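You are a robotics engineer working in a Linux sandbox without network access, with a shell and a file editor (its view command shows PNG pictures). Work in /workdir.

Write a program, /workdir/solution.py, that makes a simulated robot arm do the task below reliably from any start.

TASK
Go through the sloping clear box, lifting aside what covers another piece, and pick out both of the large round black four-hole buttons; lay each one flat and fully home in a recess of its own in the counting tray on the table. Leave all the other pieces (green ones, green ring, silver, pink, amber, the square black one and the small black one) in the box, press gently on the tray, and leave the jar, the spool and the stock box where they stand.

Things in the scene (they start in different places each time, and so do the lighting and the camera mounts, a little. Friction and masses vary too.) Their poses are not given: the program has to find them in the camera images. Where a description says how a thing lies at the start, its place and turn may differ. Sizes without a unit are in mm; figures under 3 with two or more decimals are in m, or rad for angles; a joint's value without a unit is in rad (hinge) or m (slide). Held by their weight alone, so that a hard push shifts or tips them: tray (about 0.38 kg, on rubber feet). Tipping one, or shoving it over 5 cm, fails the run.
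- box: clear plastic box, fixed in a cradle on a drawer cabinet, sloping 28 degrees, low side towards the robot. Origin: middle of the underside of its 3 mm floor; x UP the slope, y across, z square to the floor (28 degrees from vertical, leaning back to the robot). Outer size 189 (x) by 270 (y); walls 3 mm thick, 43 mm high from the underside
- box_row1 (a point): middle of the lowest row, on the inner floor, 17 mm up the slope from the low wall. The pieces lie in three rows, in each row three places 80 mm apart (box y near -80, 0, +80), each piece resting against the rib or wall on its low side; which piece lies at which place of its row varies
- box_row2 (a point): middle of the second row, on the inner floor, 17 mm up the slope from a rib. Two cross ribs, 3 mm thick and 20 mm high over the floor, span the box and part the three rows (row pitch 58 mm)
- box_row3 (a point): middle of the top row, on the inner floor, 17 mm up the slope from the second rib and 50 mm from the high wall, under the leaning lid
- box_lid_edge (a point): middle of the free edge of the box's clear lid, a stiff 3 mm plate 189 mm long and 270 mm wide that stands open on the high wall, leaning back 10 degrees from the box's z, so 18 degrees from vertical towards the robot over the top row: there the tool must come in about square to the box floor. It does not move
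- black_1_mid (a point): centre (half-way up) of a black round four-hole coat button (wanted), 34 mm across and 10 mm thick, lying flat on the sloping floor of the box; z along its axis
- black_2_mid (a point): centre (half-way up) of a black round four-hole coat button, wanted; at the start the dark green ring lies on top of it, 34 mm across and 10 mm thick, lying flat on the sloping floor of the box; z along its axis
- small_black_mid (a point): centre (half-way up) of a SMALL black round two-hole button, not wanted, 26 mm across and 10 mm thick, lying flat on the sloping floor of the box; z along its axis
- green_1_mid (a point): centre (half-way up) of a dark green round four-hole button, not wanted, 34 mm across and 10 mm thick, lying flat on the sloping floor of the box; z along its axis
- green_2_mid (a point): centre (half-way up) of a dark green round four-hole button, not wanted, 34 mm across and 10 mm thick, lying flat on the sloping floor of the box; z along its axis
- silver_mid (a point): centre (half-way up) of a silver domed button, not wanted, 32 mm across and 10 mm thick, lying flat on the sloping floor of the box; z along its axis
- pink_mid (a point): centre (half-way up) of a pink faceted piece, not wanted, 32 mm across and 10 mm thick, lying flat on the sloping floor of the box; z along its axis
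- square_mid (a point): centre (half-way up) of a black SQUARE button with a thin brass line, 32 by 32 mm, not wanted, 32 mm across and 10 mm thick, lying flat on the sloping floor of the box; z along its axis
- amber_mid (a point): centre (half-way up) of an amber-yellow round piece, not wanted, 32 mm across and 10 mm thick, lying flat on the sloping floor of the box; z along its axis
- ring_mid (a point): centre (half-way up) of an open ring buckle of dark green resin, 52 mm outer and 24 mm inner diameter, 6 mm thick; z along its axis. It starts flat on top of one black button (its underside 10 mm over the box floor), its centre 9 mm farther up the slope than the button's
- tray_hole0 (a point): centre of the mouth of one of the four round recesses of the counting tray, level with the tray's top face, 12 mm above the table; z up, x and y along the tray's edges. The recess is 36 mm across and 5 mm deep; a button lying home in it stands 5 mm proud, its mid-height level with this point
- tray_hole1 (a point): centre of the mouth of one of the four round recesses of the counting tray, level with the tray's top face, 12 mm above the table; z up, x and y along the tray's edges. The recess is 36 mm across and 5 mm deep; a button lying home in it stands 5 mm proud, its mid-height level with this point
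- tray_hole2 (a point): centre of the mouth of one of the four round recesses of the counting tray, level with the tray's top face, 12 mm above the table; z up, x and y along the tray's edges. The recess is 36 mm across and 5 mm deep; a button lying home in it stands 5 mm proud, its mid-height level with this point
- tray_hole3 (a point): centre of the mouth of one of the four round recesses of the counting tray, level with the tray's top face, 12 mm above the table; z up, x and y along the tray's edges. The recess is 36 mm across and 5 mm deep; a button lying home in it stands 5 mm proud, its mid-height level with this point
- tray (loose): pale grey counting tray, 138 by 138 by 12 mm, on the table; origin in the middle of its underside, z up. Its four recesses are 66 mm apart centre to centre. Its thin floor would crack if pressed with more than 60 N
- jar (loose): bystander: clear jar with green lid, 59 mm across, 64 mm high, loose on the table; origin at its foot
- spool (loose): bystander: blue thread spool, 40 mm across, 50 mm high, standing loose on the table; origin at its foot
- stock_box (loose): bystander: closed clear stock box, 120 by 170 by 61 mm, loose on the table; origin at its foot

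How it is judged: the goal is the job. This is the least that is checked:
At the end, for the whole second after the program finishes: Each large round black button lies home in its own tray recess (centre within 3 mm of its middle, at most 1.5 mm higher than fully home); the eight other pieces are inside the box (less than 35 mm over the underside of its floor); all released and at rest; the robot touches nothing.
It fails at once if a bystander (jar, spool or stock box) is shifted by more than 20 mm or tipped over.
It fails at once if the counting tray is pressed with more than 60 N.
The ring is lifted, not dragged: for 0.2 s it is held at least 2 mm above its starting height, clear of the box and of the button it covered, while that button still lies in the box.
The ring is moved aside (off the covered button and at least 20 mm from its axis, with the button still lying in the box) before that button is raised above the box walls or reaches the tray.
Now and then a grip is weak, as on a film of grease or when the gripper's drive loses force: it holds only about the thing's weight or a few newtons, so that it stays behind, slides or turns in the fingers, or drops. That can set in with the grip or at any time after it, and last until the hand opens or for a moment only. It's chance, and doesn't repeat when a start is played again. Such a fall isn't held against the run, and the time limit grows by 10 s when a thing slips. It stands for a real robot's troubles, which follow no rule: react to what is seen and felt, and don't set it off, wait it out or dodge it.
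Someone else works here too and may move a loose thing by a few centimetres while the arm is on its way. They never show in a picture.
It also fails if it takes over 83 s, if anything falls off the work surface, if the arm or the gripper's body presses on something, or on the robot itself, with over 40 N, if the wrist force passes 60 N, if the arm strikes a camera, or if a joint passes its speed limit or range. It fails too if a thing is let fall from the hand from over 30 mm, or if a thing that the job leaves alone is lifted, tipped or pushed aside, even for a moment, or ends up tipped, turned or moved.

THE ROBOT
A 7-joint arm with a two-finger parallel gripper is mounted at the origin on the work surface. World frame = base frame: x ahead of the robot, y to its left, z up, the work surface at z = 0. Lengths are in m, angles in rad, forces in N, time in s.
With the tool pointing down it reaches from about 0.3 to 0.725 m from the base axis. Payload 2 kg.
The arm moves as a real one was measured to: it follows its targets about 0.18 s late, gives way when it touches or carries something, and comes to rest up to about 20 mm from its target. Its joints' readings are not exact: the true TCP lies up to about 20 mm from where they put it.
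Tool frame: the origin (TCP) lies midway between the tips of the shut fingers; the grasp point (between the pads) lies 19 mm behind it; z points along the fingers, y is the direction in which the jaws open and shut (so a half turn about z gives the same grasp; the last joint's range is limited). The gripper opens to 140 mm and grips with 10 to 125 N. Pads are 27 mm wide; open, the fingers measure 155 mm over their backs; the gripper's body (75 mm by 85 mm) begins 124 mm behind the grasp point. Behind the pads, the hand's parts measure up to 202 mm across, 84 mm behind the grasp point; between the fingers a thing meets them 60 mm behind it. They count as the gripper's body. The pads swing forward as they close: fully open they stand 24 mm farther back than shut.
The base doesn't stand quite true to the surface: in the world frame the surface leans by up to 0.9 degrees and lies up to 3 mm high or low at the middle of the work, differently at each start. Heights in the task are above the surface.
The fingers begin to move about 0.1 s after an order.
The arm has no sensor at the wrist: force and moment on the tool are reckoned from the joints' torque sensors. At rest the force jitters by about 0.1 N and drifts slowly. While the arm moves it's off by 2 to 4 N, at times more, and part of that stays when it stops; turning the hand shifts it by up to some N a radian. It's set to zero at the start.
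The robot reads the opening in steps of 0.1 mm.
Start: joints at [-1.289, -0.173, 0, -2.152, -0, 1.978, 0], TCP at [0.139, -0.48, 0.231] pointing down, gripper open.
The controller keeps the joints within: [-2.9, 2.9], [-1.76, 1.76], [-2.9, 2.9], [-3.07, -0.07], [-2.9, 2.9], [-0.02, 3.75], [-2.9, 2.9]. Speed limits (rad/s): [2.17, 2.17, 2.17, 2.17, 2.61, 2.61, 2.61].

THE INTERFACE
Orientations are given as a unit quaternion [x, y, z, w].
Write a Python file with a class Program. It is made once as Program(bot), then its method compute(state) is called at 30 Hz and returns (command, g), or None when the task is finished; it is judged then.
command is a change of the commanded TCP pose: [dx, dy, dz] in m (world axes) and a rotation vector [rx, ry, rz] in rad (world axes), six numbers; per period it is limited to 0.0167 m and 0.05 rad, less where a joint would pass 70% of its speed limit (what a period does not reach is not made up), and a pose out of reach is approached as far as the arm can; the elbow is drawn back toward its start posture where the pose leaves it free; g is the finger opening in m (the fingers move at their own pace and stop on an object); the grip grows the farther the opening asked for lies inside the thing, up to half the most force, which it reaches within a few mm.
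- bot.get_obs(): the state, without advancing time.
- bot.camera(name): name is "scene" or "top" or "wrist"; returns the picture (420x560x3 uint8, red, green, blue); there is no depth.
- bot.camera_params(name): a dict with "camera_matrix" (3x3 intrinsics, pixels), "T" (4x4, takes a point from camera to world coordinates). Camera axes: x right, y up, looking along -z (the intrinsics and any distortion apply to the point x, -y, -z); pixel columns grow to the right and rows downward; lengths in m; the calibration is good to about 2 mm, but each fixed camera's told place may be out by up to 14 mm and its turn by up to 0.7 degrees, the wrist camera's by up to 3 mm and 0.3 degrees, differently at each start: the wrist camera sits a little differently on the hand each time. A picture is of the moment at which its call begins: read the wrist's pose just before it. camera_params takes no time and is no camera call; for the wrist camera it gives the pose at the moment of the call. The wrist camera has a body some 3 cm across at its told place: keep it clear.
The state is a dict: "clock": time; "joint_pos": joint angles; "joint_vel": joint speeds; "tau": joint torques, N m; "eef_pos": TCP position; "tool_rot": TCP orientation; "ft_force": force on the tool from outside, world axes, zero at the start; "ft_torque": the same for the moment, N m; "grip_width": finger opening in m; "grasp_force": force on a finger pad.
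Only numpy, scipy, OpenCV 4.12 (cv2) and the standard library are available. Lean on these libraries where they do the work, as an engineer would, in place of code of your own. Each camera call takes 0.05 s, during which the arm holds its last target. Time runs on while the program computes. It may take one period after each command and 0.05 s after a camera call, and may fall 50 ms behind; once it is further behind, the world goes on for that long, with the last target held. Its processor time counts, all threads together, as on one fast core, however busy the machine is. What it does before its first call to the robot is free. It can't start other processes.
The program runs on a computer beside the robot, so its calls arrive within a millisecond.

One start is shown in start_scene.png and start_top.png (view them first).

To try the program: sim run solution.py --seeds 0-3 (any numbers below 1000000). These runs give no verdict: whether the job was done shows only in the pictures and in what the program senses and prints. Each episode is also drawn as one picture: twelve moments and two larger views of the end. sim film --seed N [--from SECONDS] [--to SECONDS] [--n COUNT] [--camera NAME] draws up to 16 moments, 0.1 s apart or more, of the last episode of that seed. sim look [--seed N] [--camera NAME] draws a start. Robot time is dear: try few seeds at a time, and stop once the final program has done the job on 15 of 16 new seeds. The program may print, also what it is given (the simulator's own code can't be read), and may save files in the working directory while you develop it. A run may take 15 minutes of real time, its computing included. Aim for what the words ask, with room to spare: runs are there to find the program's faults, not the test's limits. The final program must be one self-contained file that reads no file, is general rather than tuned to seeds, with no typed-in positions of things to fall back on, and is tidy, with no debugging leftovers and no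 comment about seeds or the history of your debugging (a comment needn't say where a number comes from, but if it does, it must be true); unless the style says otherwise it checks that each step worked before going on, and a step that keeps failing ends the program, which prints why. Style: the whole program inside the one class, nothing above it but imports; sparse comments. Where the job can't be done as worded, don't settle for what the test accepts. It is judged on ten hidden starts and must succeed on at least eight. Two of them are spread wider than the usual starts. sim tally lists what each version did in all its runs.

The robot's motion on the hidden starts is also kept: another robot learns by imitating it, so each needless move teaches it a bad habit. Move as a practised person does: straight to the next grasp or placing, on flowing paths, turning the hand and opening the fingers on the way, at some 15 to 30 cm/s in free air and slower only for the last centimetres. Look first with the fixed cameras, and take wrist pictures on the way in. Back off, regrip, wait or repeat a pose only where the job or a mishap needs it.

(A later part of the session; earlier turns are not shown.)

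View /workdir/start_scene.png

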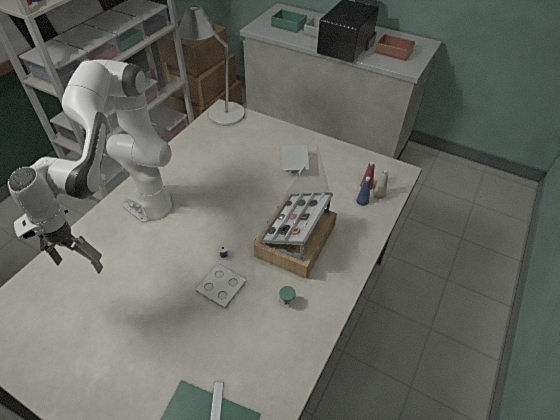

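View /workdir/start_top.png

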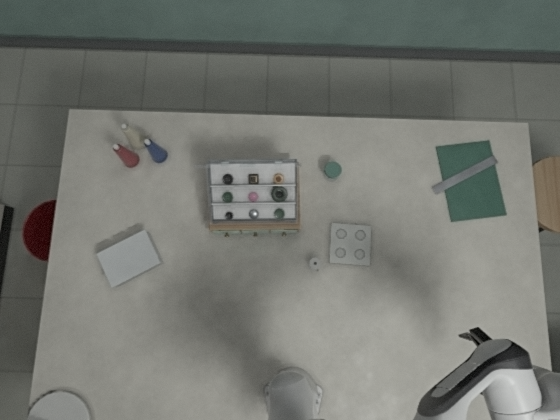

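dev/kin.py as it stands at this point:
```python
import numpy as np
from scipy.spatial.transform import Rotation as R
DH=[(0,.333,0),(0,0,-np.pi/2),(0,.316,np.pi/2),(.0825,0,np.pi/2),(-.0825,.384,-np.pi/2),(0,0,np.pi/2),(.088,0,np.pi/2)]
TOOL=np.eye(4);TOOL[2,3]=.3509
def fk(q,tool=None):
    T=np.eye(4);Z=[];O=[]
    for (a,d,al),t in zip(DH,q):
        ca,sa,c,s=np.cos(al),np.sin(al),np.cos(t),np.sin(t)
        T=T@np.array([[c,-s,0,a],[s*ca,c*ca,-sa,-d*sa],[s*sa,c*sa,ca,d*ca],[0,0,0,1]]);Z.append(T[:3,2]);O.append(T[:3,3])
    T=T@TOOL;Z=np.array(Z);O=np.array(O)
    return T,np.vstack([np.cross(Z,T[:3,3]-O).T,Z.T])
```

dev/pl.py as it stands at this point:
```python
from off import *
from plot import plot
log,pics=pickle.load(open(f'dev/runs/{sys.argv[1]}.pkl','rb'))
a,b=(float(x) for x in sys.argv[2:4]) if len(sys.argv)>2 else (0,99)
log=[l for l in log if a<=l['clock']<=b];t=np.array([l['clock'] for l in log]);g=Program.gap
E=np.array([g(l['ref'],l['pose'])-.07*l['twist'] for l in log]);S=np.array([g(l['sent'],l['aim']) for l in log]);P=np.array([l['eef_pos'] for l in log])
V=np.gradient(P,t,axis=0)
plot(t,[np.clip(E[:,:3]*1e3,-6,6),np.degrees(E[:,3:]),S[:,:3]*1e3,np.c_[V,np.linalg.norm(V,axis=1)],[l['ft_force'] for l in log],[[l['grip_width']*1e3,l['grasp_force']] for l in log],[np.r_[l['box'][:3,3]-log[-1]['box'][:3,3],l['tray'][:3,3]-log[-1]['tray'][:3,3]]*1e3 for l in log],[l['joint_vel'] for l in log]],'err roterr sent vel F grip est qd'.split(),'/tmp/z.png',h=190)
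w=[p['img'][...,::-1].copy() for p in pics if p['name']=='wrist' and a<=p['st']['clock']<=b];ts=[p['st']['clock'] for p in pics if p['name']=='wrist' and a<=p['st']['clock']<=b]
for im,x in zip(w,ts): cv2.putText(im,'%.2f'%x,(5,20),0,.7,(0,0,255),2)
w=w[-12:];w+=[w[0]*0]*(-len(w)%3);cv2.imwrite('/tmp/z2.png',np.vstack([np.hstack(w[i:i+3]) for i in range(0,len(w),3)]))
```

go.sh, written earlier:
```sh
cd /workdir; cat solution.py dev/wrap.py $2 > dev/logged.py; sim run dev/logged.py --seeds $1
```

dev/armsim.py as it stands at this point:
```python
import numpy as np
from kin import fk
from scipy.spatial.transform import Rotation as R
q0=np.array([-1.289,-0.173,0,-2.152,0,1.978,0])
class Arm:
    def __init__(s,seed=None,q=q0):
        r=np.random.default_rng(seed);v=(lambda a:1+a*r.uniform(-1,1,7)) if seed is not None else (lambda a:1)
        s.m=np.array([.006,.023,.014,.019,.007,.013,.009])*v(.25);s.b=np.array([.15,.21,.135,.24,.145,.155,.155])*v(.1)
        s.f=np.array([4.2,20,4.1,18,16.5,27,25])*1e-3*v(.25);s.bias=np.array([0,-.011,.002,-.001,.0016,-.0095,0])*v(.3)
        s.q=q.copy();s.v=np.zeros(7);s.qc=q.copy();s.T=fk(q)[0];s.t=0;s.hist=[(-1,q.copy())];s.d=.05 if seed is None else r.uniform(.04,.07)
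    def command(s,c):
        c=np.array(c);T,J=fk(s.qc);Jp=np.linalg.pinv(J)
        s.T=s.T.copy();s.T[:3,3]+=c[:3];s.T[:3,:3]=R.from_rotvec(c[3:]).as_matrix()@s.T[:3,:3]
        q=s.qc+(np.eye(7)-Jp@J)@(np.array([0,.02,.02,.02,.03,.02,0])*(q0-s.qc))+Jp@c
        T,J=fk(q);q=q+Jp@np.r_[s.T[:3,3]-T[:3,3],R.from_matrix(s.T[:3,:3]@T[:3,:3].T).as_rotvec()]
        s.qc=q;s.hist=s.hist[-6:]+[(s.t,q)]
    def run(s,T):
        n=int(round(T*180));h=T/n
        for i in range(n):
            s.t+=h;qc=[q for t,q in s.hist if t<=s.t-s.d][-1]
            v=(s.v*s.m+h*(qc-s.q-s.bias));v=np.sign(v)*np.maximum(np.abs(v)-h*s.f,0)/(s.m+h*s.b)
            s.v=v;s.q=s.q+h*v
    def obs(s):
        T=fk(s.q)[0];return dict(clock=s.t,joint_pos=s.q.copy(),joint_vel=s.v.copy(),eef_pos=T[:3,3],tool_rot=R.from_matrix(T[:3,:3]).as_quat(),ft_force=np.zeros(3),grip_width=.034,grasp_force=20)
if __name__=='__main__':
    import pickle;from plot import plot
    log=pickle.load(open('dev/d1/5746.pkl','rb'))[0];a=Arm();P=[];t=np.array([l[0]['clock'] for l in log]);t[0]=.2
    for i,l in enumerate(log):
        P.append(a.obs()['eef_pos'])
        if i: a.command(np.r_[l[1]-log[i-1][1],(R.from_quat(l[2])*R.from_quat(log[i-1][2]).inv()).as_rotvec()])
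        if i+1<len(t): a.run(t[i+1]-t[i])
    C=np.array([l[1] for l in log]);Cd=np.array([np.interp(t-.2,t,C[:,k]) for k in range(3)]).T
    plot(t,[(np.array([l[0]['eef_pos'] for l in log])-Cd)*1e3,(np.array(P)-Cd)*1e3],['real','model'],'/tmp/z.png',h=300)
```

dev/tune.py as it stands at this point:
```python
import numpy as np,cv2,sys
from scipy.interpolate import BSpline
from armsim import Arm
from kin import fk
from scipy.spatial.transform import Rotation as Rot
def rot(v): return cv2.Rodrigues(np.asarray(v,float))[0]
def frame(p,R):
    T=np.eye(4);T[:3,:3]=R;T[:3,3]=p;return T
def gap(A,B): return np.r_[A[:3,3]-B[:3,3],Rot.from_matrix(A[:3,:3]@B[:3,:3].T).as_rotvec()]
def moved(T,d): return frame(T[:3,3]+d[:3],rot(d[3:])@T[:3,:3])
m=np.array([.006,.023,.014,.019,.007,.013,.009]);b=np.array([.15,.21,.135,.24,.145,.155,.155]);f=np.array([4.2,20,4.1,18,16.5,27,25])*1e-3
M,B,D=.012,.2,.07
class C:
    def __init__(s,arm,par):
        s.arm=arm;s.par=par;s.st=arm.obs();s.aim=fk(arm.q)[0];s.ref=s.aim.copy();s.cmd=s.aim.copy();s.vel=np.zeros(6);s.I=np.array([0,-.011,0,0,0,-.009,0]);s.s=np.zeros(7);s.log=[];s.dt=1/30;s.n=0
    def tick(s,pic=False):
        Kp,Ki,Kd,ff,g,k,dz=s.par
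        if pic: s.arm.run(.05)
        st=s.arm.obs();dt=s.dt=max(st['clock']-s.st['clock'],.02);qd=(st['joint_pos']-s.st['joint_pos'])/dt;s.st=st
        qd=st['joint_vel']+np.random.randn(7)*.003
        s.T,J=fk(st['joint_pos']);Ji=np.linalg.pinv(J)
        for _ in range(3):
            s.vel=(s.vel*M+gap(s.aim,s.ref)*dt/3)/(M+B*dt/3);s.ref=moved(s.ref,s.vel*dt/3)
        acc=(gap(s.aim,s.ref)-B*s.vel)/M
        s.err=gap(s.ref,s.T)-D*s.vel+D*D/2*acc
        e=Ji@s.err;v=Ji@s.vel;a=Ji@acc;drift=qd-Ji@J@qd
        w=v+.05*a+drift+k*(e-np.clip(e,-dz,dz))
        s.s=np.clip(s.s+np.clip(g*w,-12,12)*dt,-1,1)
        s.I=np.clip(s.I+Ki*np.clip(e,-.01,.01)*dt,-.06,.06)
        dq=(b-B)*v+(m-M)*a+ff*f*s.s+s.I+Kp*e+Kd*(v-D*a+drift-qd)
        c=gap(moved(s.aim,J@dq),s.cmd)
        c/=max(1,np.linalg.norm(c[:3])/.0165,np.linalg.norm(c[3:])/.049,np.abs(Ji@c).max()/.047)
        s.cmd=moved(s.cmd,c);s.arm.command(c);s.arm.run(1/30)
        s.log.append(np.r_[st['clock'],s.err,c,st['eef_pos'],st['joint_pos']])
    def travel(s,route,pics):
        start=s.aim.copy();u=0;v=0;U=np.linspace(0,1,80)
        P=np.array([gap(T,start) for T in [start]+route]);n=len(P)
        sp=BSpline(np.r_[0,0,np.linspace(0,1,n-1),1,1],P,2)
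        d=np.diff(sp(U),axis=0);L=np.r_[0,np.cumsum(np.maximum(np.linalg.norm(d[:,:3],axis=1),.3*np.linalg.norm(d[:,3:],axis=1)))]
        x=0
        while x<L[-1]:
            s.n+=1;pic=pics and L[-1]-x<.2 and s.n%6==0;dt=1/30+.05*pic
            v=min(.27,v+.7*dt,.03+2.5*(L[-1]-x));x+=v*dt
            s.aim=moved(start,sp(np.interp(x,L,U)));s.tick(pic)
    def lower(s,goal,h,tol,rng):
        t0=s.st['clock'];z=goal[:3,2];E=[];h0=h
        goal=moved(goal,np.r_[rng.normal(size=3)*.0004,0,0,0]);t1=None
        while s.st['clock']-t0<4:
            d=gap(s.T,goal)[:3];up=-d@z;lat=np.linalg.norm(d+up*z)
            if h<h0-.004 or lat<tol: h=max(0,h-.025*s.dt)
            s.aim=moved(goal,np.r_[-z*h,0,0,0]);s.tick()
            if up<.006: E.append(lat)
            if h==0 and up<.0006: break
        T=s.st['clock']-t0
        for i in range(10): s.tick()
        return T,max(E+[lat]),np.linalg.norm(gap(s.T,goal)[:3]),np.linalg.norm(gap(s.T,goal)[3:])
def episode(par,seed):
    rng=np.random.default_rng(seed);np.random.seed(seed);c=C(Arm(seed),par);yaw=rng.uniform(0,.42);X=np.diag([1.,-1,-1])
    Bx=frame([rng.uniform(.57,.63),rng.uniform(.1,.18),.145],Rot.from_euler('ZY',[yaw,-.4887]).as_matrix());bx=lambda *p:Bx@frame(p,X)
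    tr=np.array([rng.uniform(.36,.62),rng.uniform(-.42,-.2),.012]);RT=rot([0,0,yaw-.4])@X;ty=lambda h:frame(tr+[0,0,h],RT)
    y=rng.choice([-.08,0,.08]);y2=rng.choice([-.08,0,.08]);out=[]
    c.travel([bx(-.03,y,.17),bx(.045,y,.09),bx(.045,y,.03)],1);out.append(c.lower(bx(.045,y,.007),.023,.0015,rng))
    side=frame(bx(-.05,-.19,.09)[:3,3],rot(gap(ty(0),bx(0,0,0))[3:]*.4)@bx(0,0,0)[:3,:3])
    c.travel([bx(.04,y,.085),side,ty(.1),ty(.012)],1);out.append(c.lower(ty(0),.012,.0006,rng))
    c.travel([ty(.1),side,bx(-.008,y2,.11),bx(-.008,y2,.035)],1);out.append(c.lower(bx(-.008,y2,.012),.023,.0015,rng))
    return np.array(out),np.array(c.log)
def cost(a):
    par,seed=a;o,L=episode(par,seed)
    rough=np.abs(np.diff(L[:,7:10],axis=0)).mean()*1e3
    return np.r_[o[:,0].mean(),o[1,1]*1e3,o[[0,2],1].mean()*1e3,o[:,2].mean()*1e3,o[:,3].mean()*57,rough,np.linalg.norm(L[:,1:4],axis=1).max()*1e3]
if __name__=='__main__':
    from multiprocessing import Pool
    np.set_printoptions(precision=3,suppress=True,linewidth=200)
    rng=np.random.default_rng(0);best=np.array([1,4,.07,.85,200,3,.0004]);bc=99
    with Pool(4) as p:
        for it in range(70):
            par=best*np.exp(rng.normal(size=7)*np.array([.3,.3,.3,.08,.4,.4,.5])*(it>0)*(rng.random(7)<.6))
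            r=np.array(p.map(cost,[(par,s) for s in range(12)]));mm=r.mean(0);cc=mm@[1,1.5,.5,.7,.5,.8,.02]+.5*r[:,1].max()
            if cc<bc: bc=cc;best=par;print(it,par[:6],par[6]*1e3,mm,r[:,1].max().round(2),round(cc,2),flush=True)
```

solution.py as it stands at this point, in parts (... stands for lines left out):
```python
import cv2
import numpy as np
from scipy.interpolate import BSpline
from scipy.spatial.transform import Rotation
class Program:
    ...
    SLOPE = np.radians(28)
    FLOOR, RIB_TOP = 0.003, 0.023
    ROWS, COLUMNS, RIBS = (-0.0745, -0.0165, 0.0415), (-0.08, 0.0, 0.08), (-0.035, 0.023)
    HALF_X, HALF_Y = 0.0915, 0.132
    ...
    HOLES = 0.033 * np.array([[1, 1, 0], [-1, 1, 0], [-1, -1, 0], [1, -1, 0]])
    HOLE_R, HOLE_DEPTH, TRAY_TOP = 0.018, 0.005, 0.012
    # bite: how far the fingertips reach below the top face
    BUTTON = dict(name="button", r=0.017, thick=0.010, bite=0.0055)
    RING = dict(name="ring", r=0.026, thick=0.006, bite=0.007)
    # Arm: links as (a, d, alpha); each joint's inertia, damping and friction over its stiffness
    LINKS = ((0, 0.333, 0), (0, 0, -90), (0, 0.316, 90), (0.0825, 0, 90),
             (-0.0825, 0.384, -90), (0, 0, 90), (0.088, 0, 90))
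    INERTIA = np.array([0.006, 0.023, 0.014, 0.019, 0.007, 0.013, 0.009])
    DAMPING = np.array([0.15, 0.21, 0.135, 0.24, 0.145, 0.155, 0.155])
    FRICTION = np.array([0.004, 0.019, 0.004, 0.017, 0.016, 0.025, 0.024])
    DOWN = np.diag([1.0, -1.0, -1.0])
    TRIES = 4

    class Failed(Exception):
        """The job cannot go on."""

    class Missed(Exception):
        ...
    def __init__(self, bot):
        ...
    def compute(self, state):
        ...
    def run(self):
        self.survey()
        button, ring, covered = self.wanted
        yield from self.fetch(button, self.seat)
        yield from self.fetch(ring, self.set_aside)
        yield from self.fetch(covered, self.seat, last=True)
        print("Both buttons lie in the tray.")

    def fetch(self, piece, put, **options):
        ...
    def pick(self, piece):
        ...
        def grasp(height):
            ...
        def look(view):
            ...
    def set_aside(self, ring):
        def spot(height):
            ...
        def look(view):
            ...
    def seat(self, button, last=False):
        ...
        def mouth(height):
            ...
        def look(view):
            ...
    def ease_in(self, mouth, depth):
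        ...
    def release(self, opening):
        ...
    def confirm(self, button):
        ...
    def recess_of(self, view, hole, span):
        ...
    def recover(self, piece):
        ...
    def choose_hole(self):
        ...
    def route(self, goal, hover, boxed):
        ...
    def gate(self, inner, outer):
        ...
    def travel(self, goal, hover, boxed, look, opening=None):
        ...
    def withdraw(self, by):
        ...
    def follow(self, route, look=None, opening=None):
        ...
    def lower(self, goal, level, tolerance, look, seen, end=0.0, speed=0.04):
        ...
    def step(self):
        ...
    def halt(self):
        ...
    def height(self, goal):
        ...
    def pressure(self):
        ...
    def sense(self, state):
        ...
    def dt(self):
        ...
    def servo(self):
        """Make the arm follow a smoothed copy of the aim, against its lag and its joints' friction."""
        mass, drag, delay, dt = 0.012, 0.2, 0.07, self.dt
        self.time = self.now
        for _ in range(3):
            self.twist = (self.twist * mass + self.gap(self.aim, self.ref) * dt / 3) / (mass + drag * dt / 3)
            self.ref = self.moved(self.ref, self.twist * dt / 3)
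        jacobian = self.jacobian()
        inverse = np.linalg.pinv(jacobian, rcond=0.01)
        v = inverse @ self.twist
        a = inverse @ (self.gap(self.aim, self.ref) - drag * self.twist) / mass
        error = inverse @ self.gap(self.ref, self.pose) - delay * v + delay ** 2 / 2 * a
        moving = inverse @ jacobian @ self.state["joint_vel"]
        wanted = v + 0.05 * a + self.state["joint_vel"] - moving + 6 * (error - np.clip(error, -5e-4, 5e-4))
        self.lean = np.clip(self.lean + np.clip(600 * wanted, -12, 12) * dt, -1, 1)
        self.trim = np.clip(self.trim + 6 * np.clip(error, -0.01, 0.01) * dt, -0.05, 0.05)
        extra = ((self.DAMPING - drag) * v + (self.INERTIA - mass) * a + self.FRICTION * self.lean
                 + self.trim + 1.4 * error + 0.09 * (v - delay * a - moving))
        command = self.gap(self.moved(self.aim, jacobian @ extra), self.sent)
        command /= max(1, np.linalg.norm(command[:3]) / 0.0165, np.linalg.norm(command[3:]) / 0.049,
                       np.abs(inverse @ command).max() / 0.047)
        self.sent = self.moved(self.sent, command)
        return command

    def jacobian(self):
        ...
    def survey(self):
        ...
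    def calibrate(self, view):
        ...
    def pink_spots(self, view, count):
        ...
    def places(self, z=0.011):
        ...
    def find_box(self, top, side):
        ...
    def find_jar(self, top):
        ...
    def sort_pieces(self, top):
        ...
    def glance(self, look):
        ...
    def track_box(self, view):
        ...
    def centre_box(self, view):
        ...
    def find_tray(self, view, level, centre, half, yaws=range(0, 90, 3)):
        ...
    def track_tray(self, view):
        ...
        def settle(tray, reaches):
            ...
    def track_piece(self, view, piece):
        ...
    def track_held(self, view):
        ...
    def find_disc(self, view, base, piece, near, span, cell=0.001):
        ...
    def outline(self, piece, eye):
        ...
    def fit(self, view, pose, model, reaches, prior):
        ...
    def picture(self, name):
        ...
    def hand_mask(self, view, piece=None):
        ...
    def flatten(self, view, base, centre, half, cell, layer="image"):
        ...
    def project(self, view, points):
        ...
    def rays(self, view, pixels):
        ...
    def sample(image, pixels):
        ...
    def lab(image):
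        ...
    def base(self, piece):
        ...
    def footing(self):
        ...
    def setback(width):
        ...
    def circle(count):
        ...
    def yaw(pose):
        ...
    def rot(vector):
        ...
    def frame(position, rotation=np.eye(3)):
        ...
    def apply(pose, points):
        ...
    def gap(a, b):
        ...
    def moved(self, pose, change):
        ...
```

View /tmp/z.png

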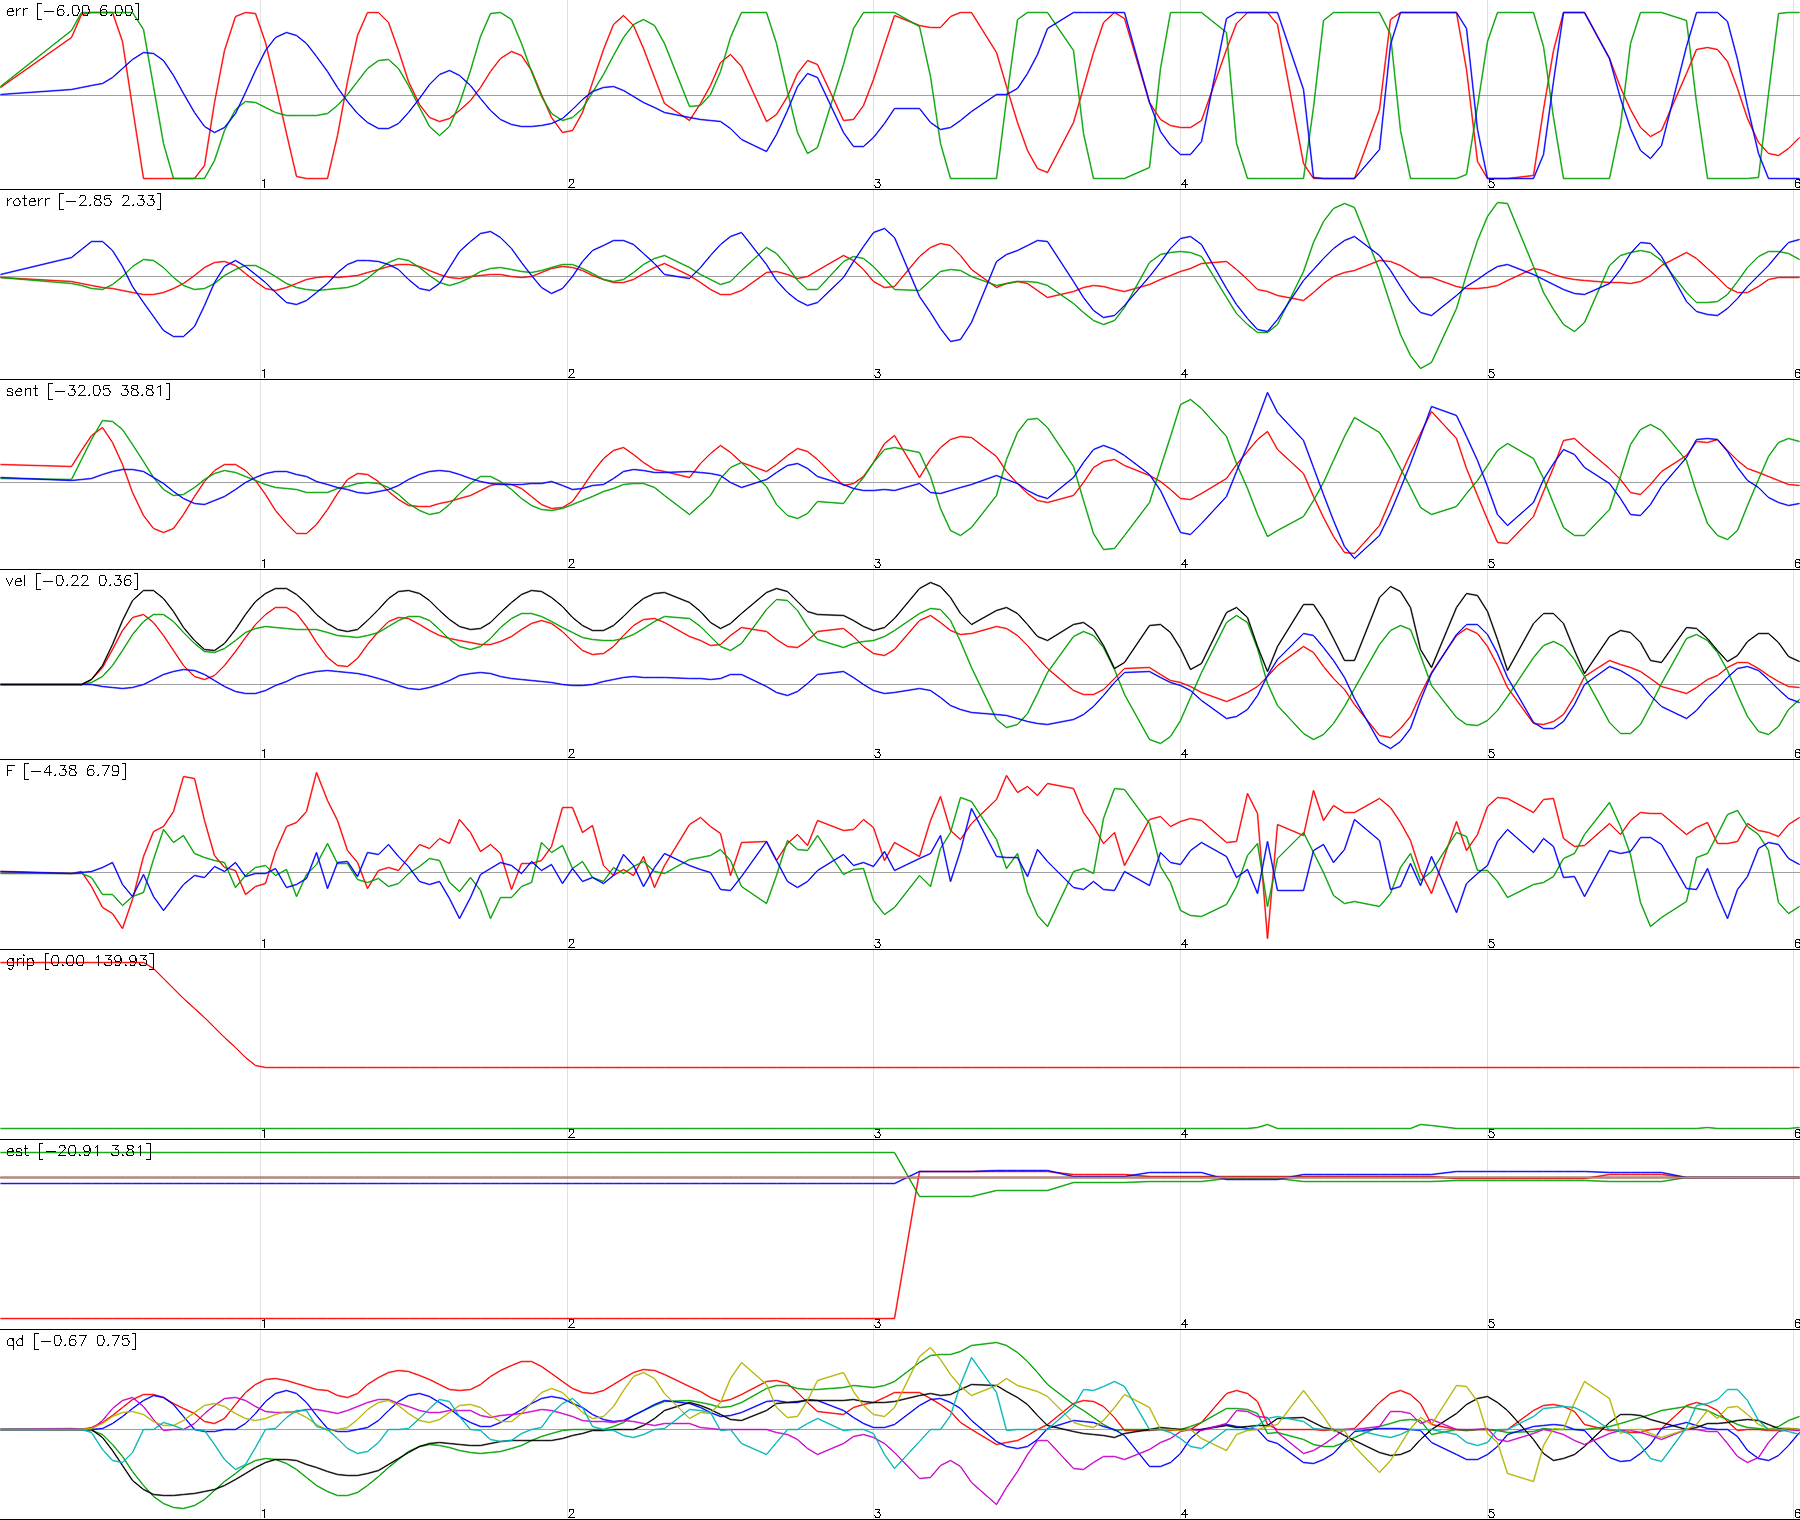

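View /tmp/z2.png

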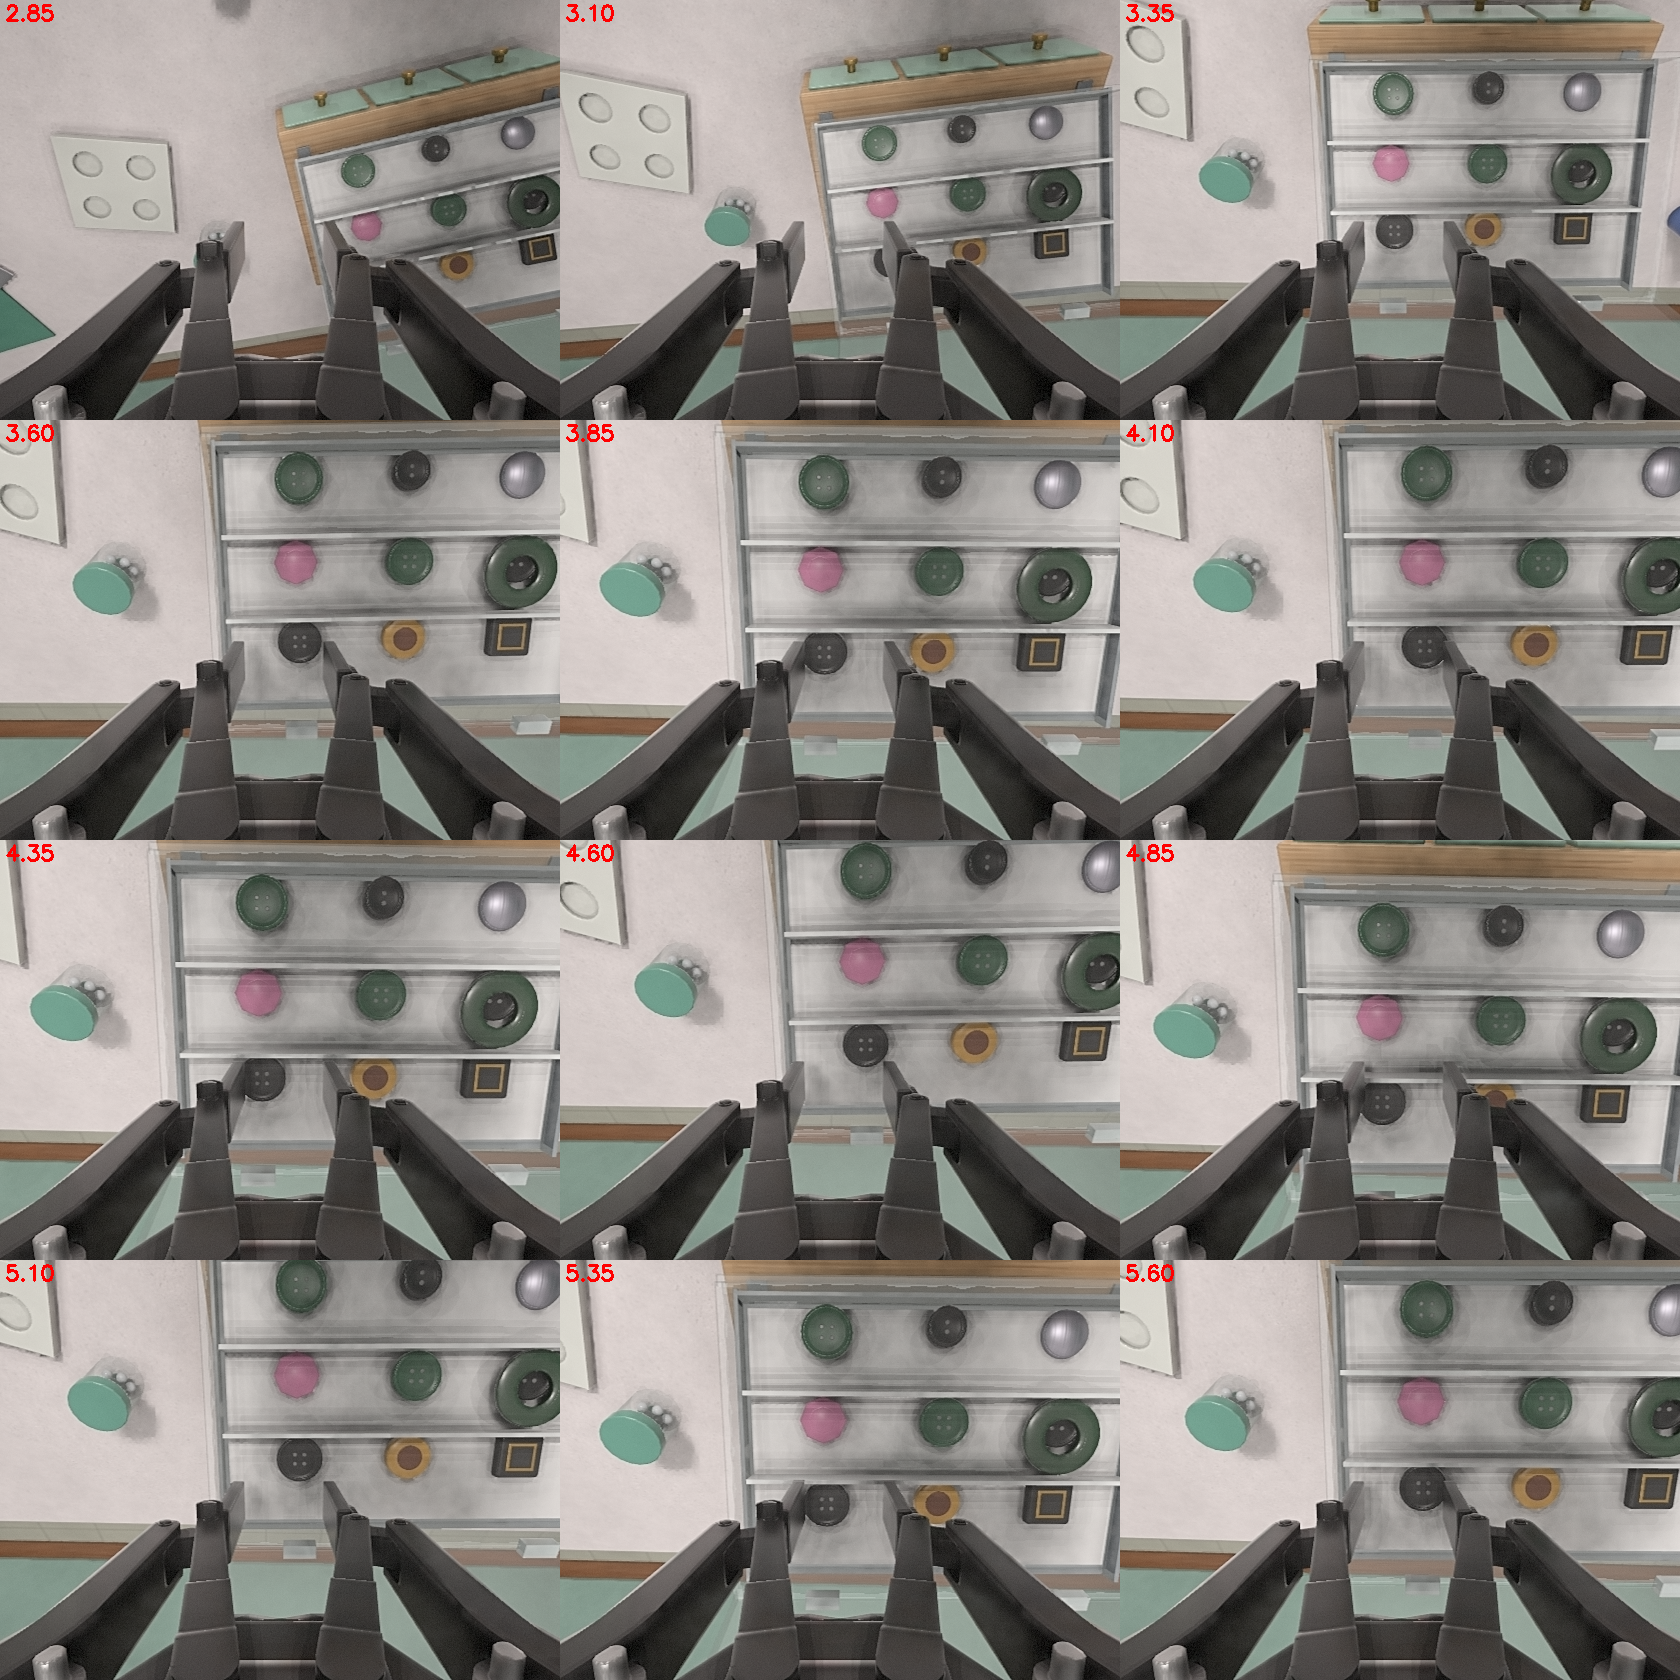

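```bash
cd /workdir; cat > dev/ident2.py <<'E'
import pickle,numpy as np,sys
from kin import fk
from scipy.spatial.transform import Rotation as R
from scipy.interpolate import CubicSpline
np.set_printoptions(precision=4,suppress=True,linewidth=200)
q0=np.array([-1.289,-0.173,0,-2.152,0,1.978,0]);T0=fk(q0)[0]
for f in sys.argv[1:]:
  log=pickle.load(open(f'dev/runs/{f}.pkl','rb'))[0];P0=log[0]['pose'];log=log[1:]
  t=np.array([l['clock'] for l in log]);Q=np.array([l['joint_pos'] for l in log]);JV=np.array([l['joint_vel'] for l in log])
  C=np.array([l['sent'][:3,3] for l in log])-P0[:3,3]+T0[:3,3]
  Rc=R.from_matrix([l['sent'][:3,:3]@P0[:3,:3].T@T0[:3,:3] for l in log]).as_quat();Rc*=np.sign(Rc@Rc[0])[:,None]
  cs=CubicSpline(t,Q);V=cs(t,1);A=cs(t,2)
  print('vel lag',[(d,round((cs(t[5:]-d,1)-JV[5:]).std(),4)) for d in (0,.01,.02,.03,.05)])
  for d in (.06,.08,.09,.1,.11,.12,.14):
    X=[];Y=[]
    for i in range(6,len(t)-3):
        if t[i+2]-t[i-3]>.23: continue
        p=np.array([np.interp(t[i]-d,t,C[:,k]) for k in range(3)]);r=R.from_quat([np.interp(t[i]-d,t,Rc[:,k]) for k in range(4)])
        q=Q[i].copy()
        for it in range(3):
            T,J=fk(q);q+=np.linalg.pinv(J)@np.r_[p-T[:3,3],(r*R.from_matrix(T[:3,:3]).inv()).as_rotvec()]
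        J=fk((q+Q[i])/2)[1];n=np.linalg.svd(J)[2][-1]
        B=np.c_[n,np.eye(7)[:,np.abs(V[i])<.015]];P=np.eye(7)-B@np.linalg.pinv(B)
        X.append(P@np.hstack([np.diag(A[i]),np.diag(V[i]),np.diag(np.sign(V[i])),np.eye(7)]));Y.append(P@(q-Q[i]))
    X=np.vstack(X);Y=np.concatenate(Y);x=np.linalg.lstsq(np.vstack([X,np.eye(28)*.1]),np.r_[Y,np.zeros(28)],rcond=None)[0]
    print(f,d,(X@x-Y).std())
    if d in(.1,.12):print(x.reshape(4,7))
E
python3 dev/ident2.py 32603 32098
```

```text
vel lag [(0, np.float64(0.011)), (0.01, np.float64(0.0227)), (0.02, np.float64(0.0396)), (0.03, np.float64(0.0568)), (0.05, np.float64(0.0906))]
32603 0.06 0.013800502844674883
32603 0.08 0.011077254307092903
32603 0.09 0.010037978671508409
32603 0.1 0.009258429094225204
[[ 0.0059  0.0155  0.0089  0.011   0.0024  0.0031  0.0026]
 [ 0.1215  0.1825  0.0903  0.2071  0.1301  0.0865  0.1109]
 [-0.0014  0.0166  0.0019  0.0121  0.0124  0.0212  0.0132]
 [ 0.0039 -0.0108  0.0007 -0.0004 -0.0012 -0.0002  0.0005]]
32603 0.11 0.008720927774305842
32603 0.12 0.008406742635392468
[[ 0.0038  0.0127  0.0073  0.0083  0.001   0.0013  0.0009]
 [ 0.101   0.1755  0.0854  0.1937  0.1199  0.0772  0.0964]
 [ 0.0007  0.0136  0.003   0.0123  0.0109  0.0206  0.014 ]
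 [ 0.005  -0.0108 -0.003  -0.0002 -0.0019 -0.0011  0.001 ]]
32603 0.14 0.008256736109236327
vel lag [(0, np.float64(0.0086)), (0.01, np.float64(0.0186)), (0.02, np.float64(0.0336)), (0.03, np.float64(0.0488)), (0.05, np.float64(0.0785))]
32098 0.06 0.013034565122824103
32098 0.08 0.010027048285374662
32098 0.09 0.008797164601287573
32098 0.1 0.007832900128685132
[[ 0.0059  0.0177  0.0102  0.0108  0.0028  0.0031  0.0043]
 [ 0.1233  0.1839  0.0859  0.2081  0.136   0.0774  0.1152]
 [ 0.0035  0.0179  0.0063  0.0113  0.0124  0.0324  0.0224]
 [ 0.0035 -0.0095 -0.0038  0.0009 -0.0066 -0.0032  0.003 ]]
32098 0.11 0.007207843770986444
32098 0.12 0.006849190654358109
[[ 0.0042  0.0144  0.0078  0.0079  0.0009  0.0017  0.0025]
 [ 0.1038  0.1765  0.0982  0.1964  0.1315  0.066   0.1145]
 [ 0.0065  0.0143  0.004   0.0099  0.009   0.0319  0.0197]
 [ 0.0065 -0.0086 -0.0114  0.0007 -0.01   -0.0034  0.0059]]
32098 0.14 0.006704641422710856
```

```bash
cd /workdir; cat > dev/ident3.py <<'E'
import pickle,numpy as np,sys
from kin import fk
from scipy.spatial.transform import Rotation as R
from scipy.optimize import least_squares
np.set_printoptions(precision=4,suppress=True,linewidth=200)
q0=np.array([-1.289,-0.173,0,-2.152,0,1.978,0]);T0=fk(q0)[0]
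def fr(p,q):
    T=np.eye(4);T[:3,:3]=R.from_quat(q).as_matrix();T[:3,3]=p;return T
D=[]
for f in ['runs/32603','runs/32098','d1/5746']+['runs/'+a for a in sys.argv[1:]]:
    log=pickle.load(open(f'dev/{f}.pkl','rb'))[0]
    if 'd1' in f: log=[dict(l[0],sent=fr(l[1],l[2]),pose=fr(l[0]['eef_pos'],l[0]['tool_rot'])) for l in log]
    P0=log[0]['pose'];t=np.array([l['clock'] for l in log]);t[0]=t[1]-1/30;Q=np.array([l['joint_pos'] for l in log]);QC=[];PJ=[]
    for i,l in enumerate(log):
        p=l['sent'][:3,3]-P0[:3,3]+T0[:3,3];r=l['sent'][:3,:3]@P0[:3,:3].T@T0[:3,:3]
        q=Q[max(0,i):i+14].mean(0)
        for it in range(4):
            T,J=fk(q);q=q+np.linalg.pinv(J)@np.r_[p-T[:3,3],R.from_matrix(r@T[:3,:3].T).as_rotvec()]
        QC.append(q);PJ.append(fk(Q[i])[1]*np.array([1,1,1,.2,.2,.2])[:,None])
    D.append((t,Q,np.array(QC),np.array(PJ)))
h=1/120
def sim(X):
    out=[]
    for t,Q,QC,PJ in D:
        n=int((t[-1]-t[0])/h)+1;ts=t[0]+h*np.arange(1,n+1)
        U=np.vstack([np.zeros(7),np.cumsum(QC[:-1]*np.diff(t)[:,None],0)]);tt=np.r_[t[0]-1,t];U=np.vstack([-QC[0],U])
        u=np.array([[(np.interp(ts-x[0],tt,U[:,k])-np.interp(ts-x[0]-h,tt,U[:,k]))/h for k in range(7)] for x in X]).transpose(2,0,1)
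        m,b,f,bi=(X[:,2+7*k:9+7*k] for k in range(4));q=np.tile(Q[0],(len(X),1));v=q*0;c=u[0].copy();qs=[];al=h/(h+np.abs(X[:,1:2]))
        for i in range(n):
            c+=(u[i]-c)*al;w=v*m+h*(c-q-bi);v=np.sign(w)*np.maximum(np.abs(w)-h*f,0)/(m+h*b);q=q+h*v;qs.append(q)
        qs=np.array(qs)[np.clip(np.rint((t-t[0])/h).astype(int)-1,0,n-1)]
        out.append(np.einsum('tij,tpj->pti',PJ,qs-Q[:,None]).reshape(len(X),-1))
    return np.hstack(out)
x0=np.r_[.08,.02,[.004,.014,.008,.008,.002,.002,.002],[.1,.176,.09,.19,.12,.08,.1],[.004,.018,.004,.016,.015,.026,.022],[0,-.01,0,0,0,-.005,0]]
def jac(x):
    r=sim(np.vstack([x,x+np.eye(30)*2e-4]));return ((r[1:]-r[0])/2e-4).T
print(sim(x0[None]).std())
r=least_squares(lambda x:sim(x[None])[0],x0,jac,bounds=(np.r_[np.zeros(23)+1e-4,-np.ones(7)],np.ones(30)),x_scale=.01,max_nfev=30,loss='soft_l1',f_scale=.002)
print(r.fun.std(),r.x[:2]);print(r.x[2:].reshape(4,7))
E
time python3 dev/ident3.py
```

```text
0.002471564093660694
0.001637986055075914 [0.0937 0.0001]
[[ 0.0065  0.0107  0.0087  0.007   0.0014  0.0012  0.0025]
 [ 0.1142  0.1717  0.1015  0.1763  0.1235  0.1283  0.1163]
 [ 0.0023  0.0123  0.002   0.011   0.0081  0.0165  0.0172]
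 [ 0.0027 -0.0082 -0.0006  0.0009 -0.0026 -0.0035  0.0043]]

real	0m5.824s
user	0m9.880s
sys	0m0.223s
```

```bash
cd /workdir/dev; python3 - <<'E'
s=open('armsim.py').read()
s=s.replace("[.006,.023,.014,.019,.007,.013,.009]","[.006,.012,.008,.008,.0018,.0018,.0025]").replace("[.15,.21,.135,.24,.145,.155,.155])*v(.1)","[.114,.172,.1,.18,.12,.115,.115])*v(.15)").replace("[4.2,20,4.1,18,16.5,27,25])*1e-3*v(.25)","[3,14.5,3,13,11,20,20])*1e-3*v(.3)").replace("s.d=.05 if seed is None else r.uniform(.04,.07)","s.d=.094 if seed is None else r.uniform(.085,.115)").replace("[0,-.011,.002,-.001,.0016,-.0095,0]","[0,-.009,0,0,0,-.005,0]")
open('armsim.py','w').write(s)
s=open('tune.py').read()
s=s.replace("[.006,.023,.014,.019,.007,.013,.009]","[.006,.012,.008,.008,.002,.002,.0025]").replace("[.15,.21,.135,.24,.145,.155,.155]","[.114,.172,.1,.18,.12,.115,.115]").replace("[4.2,20,4.1,18,16.5,27,25]","[3,14.5,3,13,11,20,20]").replace("M,B,D=.012,.2,.07","M,B,D=.008,.16,.10")
s=s.replace("s.I=np.array([0,-.011,0,0,0,-.009,0])","s.I=np.zeros(7)").replace("[1,4,.07,.85,200,3,.0004]","[.5,3,.02,.85,300,4,.0006]").replace("range(70)","range(110)")
s=s.replace("[1,1.5,.5,.7,.5,.8,.02]","[1,1.5,.5,.7,.5,2,.02]")
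s=s.replace("s.I+Kp*e+Kd*(v-D*a+drift-qd)","s.I+Kp*e*b/.15+Kd*(v-D*a+drift-qd)*m/.008")
open('tune.py','w').write(s)
E
time OMP_NUM_THREADS=1 OPENBLAS_NUM_THREADS=1 python3 tune.py
```

```text
0 [  0.5    3.     0.02   0.85 300.     4.  ] 0.6 [ 1.837  1.822  0.5    0.849  0.076  0.41  13.131] 3.87 8.47
3 [  0.5     3.      0.022   0.85  537.533   8.762] 1.4769686991832038 [ 1.923  1.595  0.76   1.198  0.082  0.446 12.2  ] 3.03 8.22
5 [  0.508   3.      0.029   0.809 537.533   5.167] 1.4769686991832038 [ 1.871  1.598  0.393  0.928  0.064  0.446 11.962] 3.27 7.92
6 [  0.508   3.      0.029   0.897 537.533   5.167] 1.4769686991832038 [ 1.808  1.134  0.403  1.284  0.066  0.46  11.768] 2.48 7.04
13 [  0.61    2.825   0.029   0.935 444.237   5.167] 1.4769686991832038 [ 1.745  1.373  0.407  0.713  0.069  0.462 11.83 ] 2.59 7.0
16 [  0.502   3.462   0.025   0.935 663.36    5.167] 1.1663553948088363 [ 1.743  1.229  0.479  0.734  0.069  0.468 11.493] 2.56 6.82
29 [  0.502   3.462   0.017   1.007 423.634   5.167] 0.9622286510778582 [ 1.759  1.056  0.651  1.169  0.09   0.446 12.152] 2.15 6.74
37 [  0.742   2.59    0.03    1.17  423.634   5.167] 1.1420702352323107 [ 1.753  0.934  0.596  1.015  0.125  0.513 11.428] 2.08 6.52
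44 [  0.742   2.576   0.028   1.109 423.634   3.791] 0.34025025223356337 [ 1.662  0.945  0.576  0.989  0.117  0.5   11.512] 1.33 6.01
57 [  0.742   3.499   0.028   1.131 580.652   2.459] 0.34025025223356337 [ 1.669  0.841  0.36   0.954  0.118  0.51  12.054] 1.6 5.9
58 [  0.742   2.892   0.028   1.13  580.652   2.917] 0.49421903560803404 [ 1.633  0.749  0.456  0.923  0.101  0.506 11.721] 1.7 5.78
61 [  0.568   2.892   0.034   1.13  580.652   2.856] 0.9020592711758867 [ 1.597  0.813  0.447  0.847  0.103  0.53  11.646] 1.44 5.7

real	5m36.339s
user	19m37.818s
sys	0m0.443s
```

```bash
cd /workdir; python3 - <<'E'
s=open('solution.py').read()
s=s.replace("[0.006, 0.023, 0.014, 0.019, 0.007, 0.013, 0.009]","[0.006, 0.012, 0.008, 0.008, 0.002, 0.002, 0.0025]").replace("[0.15, 0.21, 0.135, 0.24, 0.145, 0.155, 0.155]","[0.114, 0.172, 0.1, 0.18, 0.12, 0.115, 0.115]").replace("[0.004, 0.019, 0.004, 0.017, 0.016, 0.025, 0.024]","[0.003, 0.016, 0.003, 0.014, 0.012, 0.021, 0.021]")
s=s.replace("0.012, 0.2, 0.07, self.dt","0.008, 0.16, 0.1, self.dt").replace("6 * (error - np.clip(error, -5e-4, 5e-4))","3 * (error - np.clip(error, -6e-4, 6e-4))").replace("self.trim + 6 * np.clip","self.trim + 3 * np.clip")
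s=s.replace("self.trim + 1.4 * error + 0.09 * (v - delay * a - moving))","self.trim + 3.7 * self.DAMPING * error + 3.7 * self.INERTIA * (v - delay * a - moving))")
s=s.replace("""        self.survey()
""","""        self.survey()
        yield
""")
open('solution.py','w').write(s)
E
bash dev/go.sh 3-4; python3 dev/pl.py 32603
```

View /tmp/z.png

```text
seed 3: ran (5.83 s, 0.15 s of it while the program computed)
  peaks (forces smoothed over 0.04 s; joint_speed as a share of its limit): {'wrist_N': 21.82, 'joint_speed': 0.3}
  printed:
    4.5 lower 0.5s touched=1 off [-10.2   0.6  17.1] hand None
    4.5 s, button: the fingers met something on the way down
    Stopped: no recovery
    log 32098
seed 4: ran (6.34 s, 0.16 s of it while the program computed)
  peaks (forces smoothed over 0.04 s; joint_speed as a share of its limit): {'wrist_N': 5.57, 'joint_speed': 0.34}
  printed:
    4.8 lower 1.0s touched=0 off [ 0.2 -0.7  0.8] hand None
    5.0 s, button: it is not between the fingers
    Stopped: no recovery
    log 32603
seed 3 drawn, picture: /workdir/pics/film_30_3.png
seed 4 drawn, picture: /workdir/pics/film_30_4.png
2 run
```

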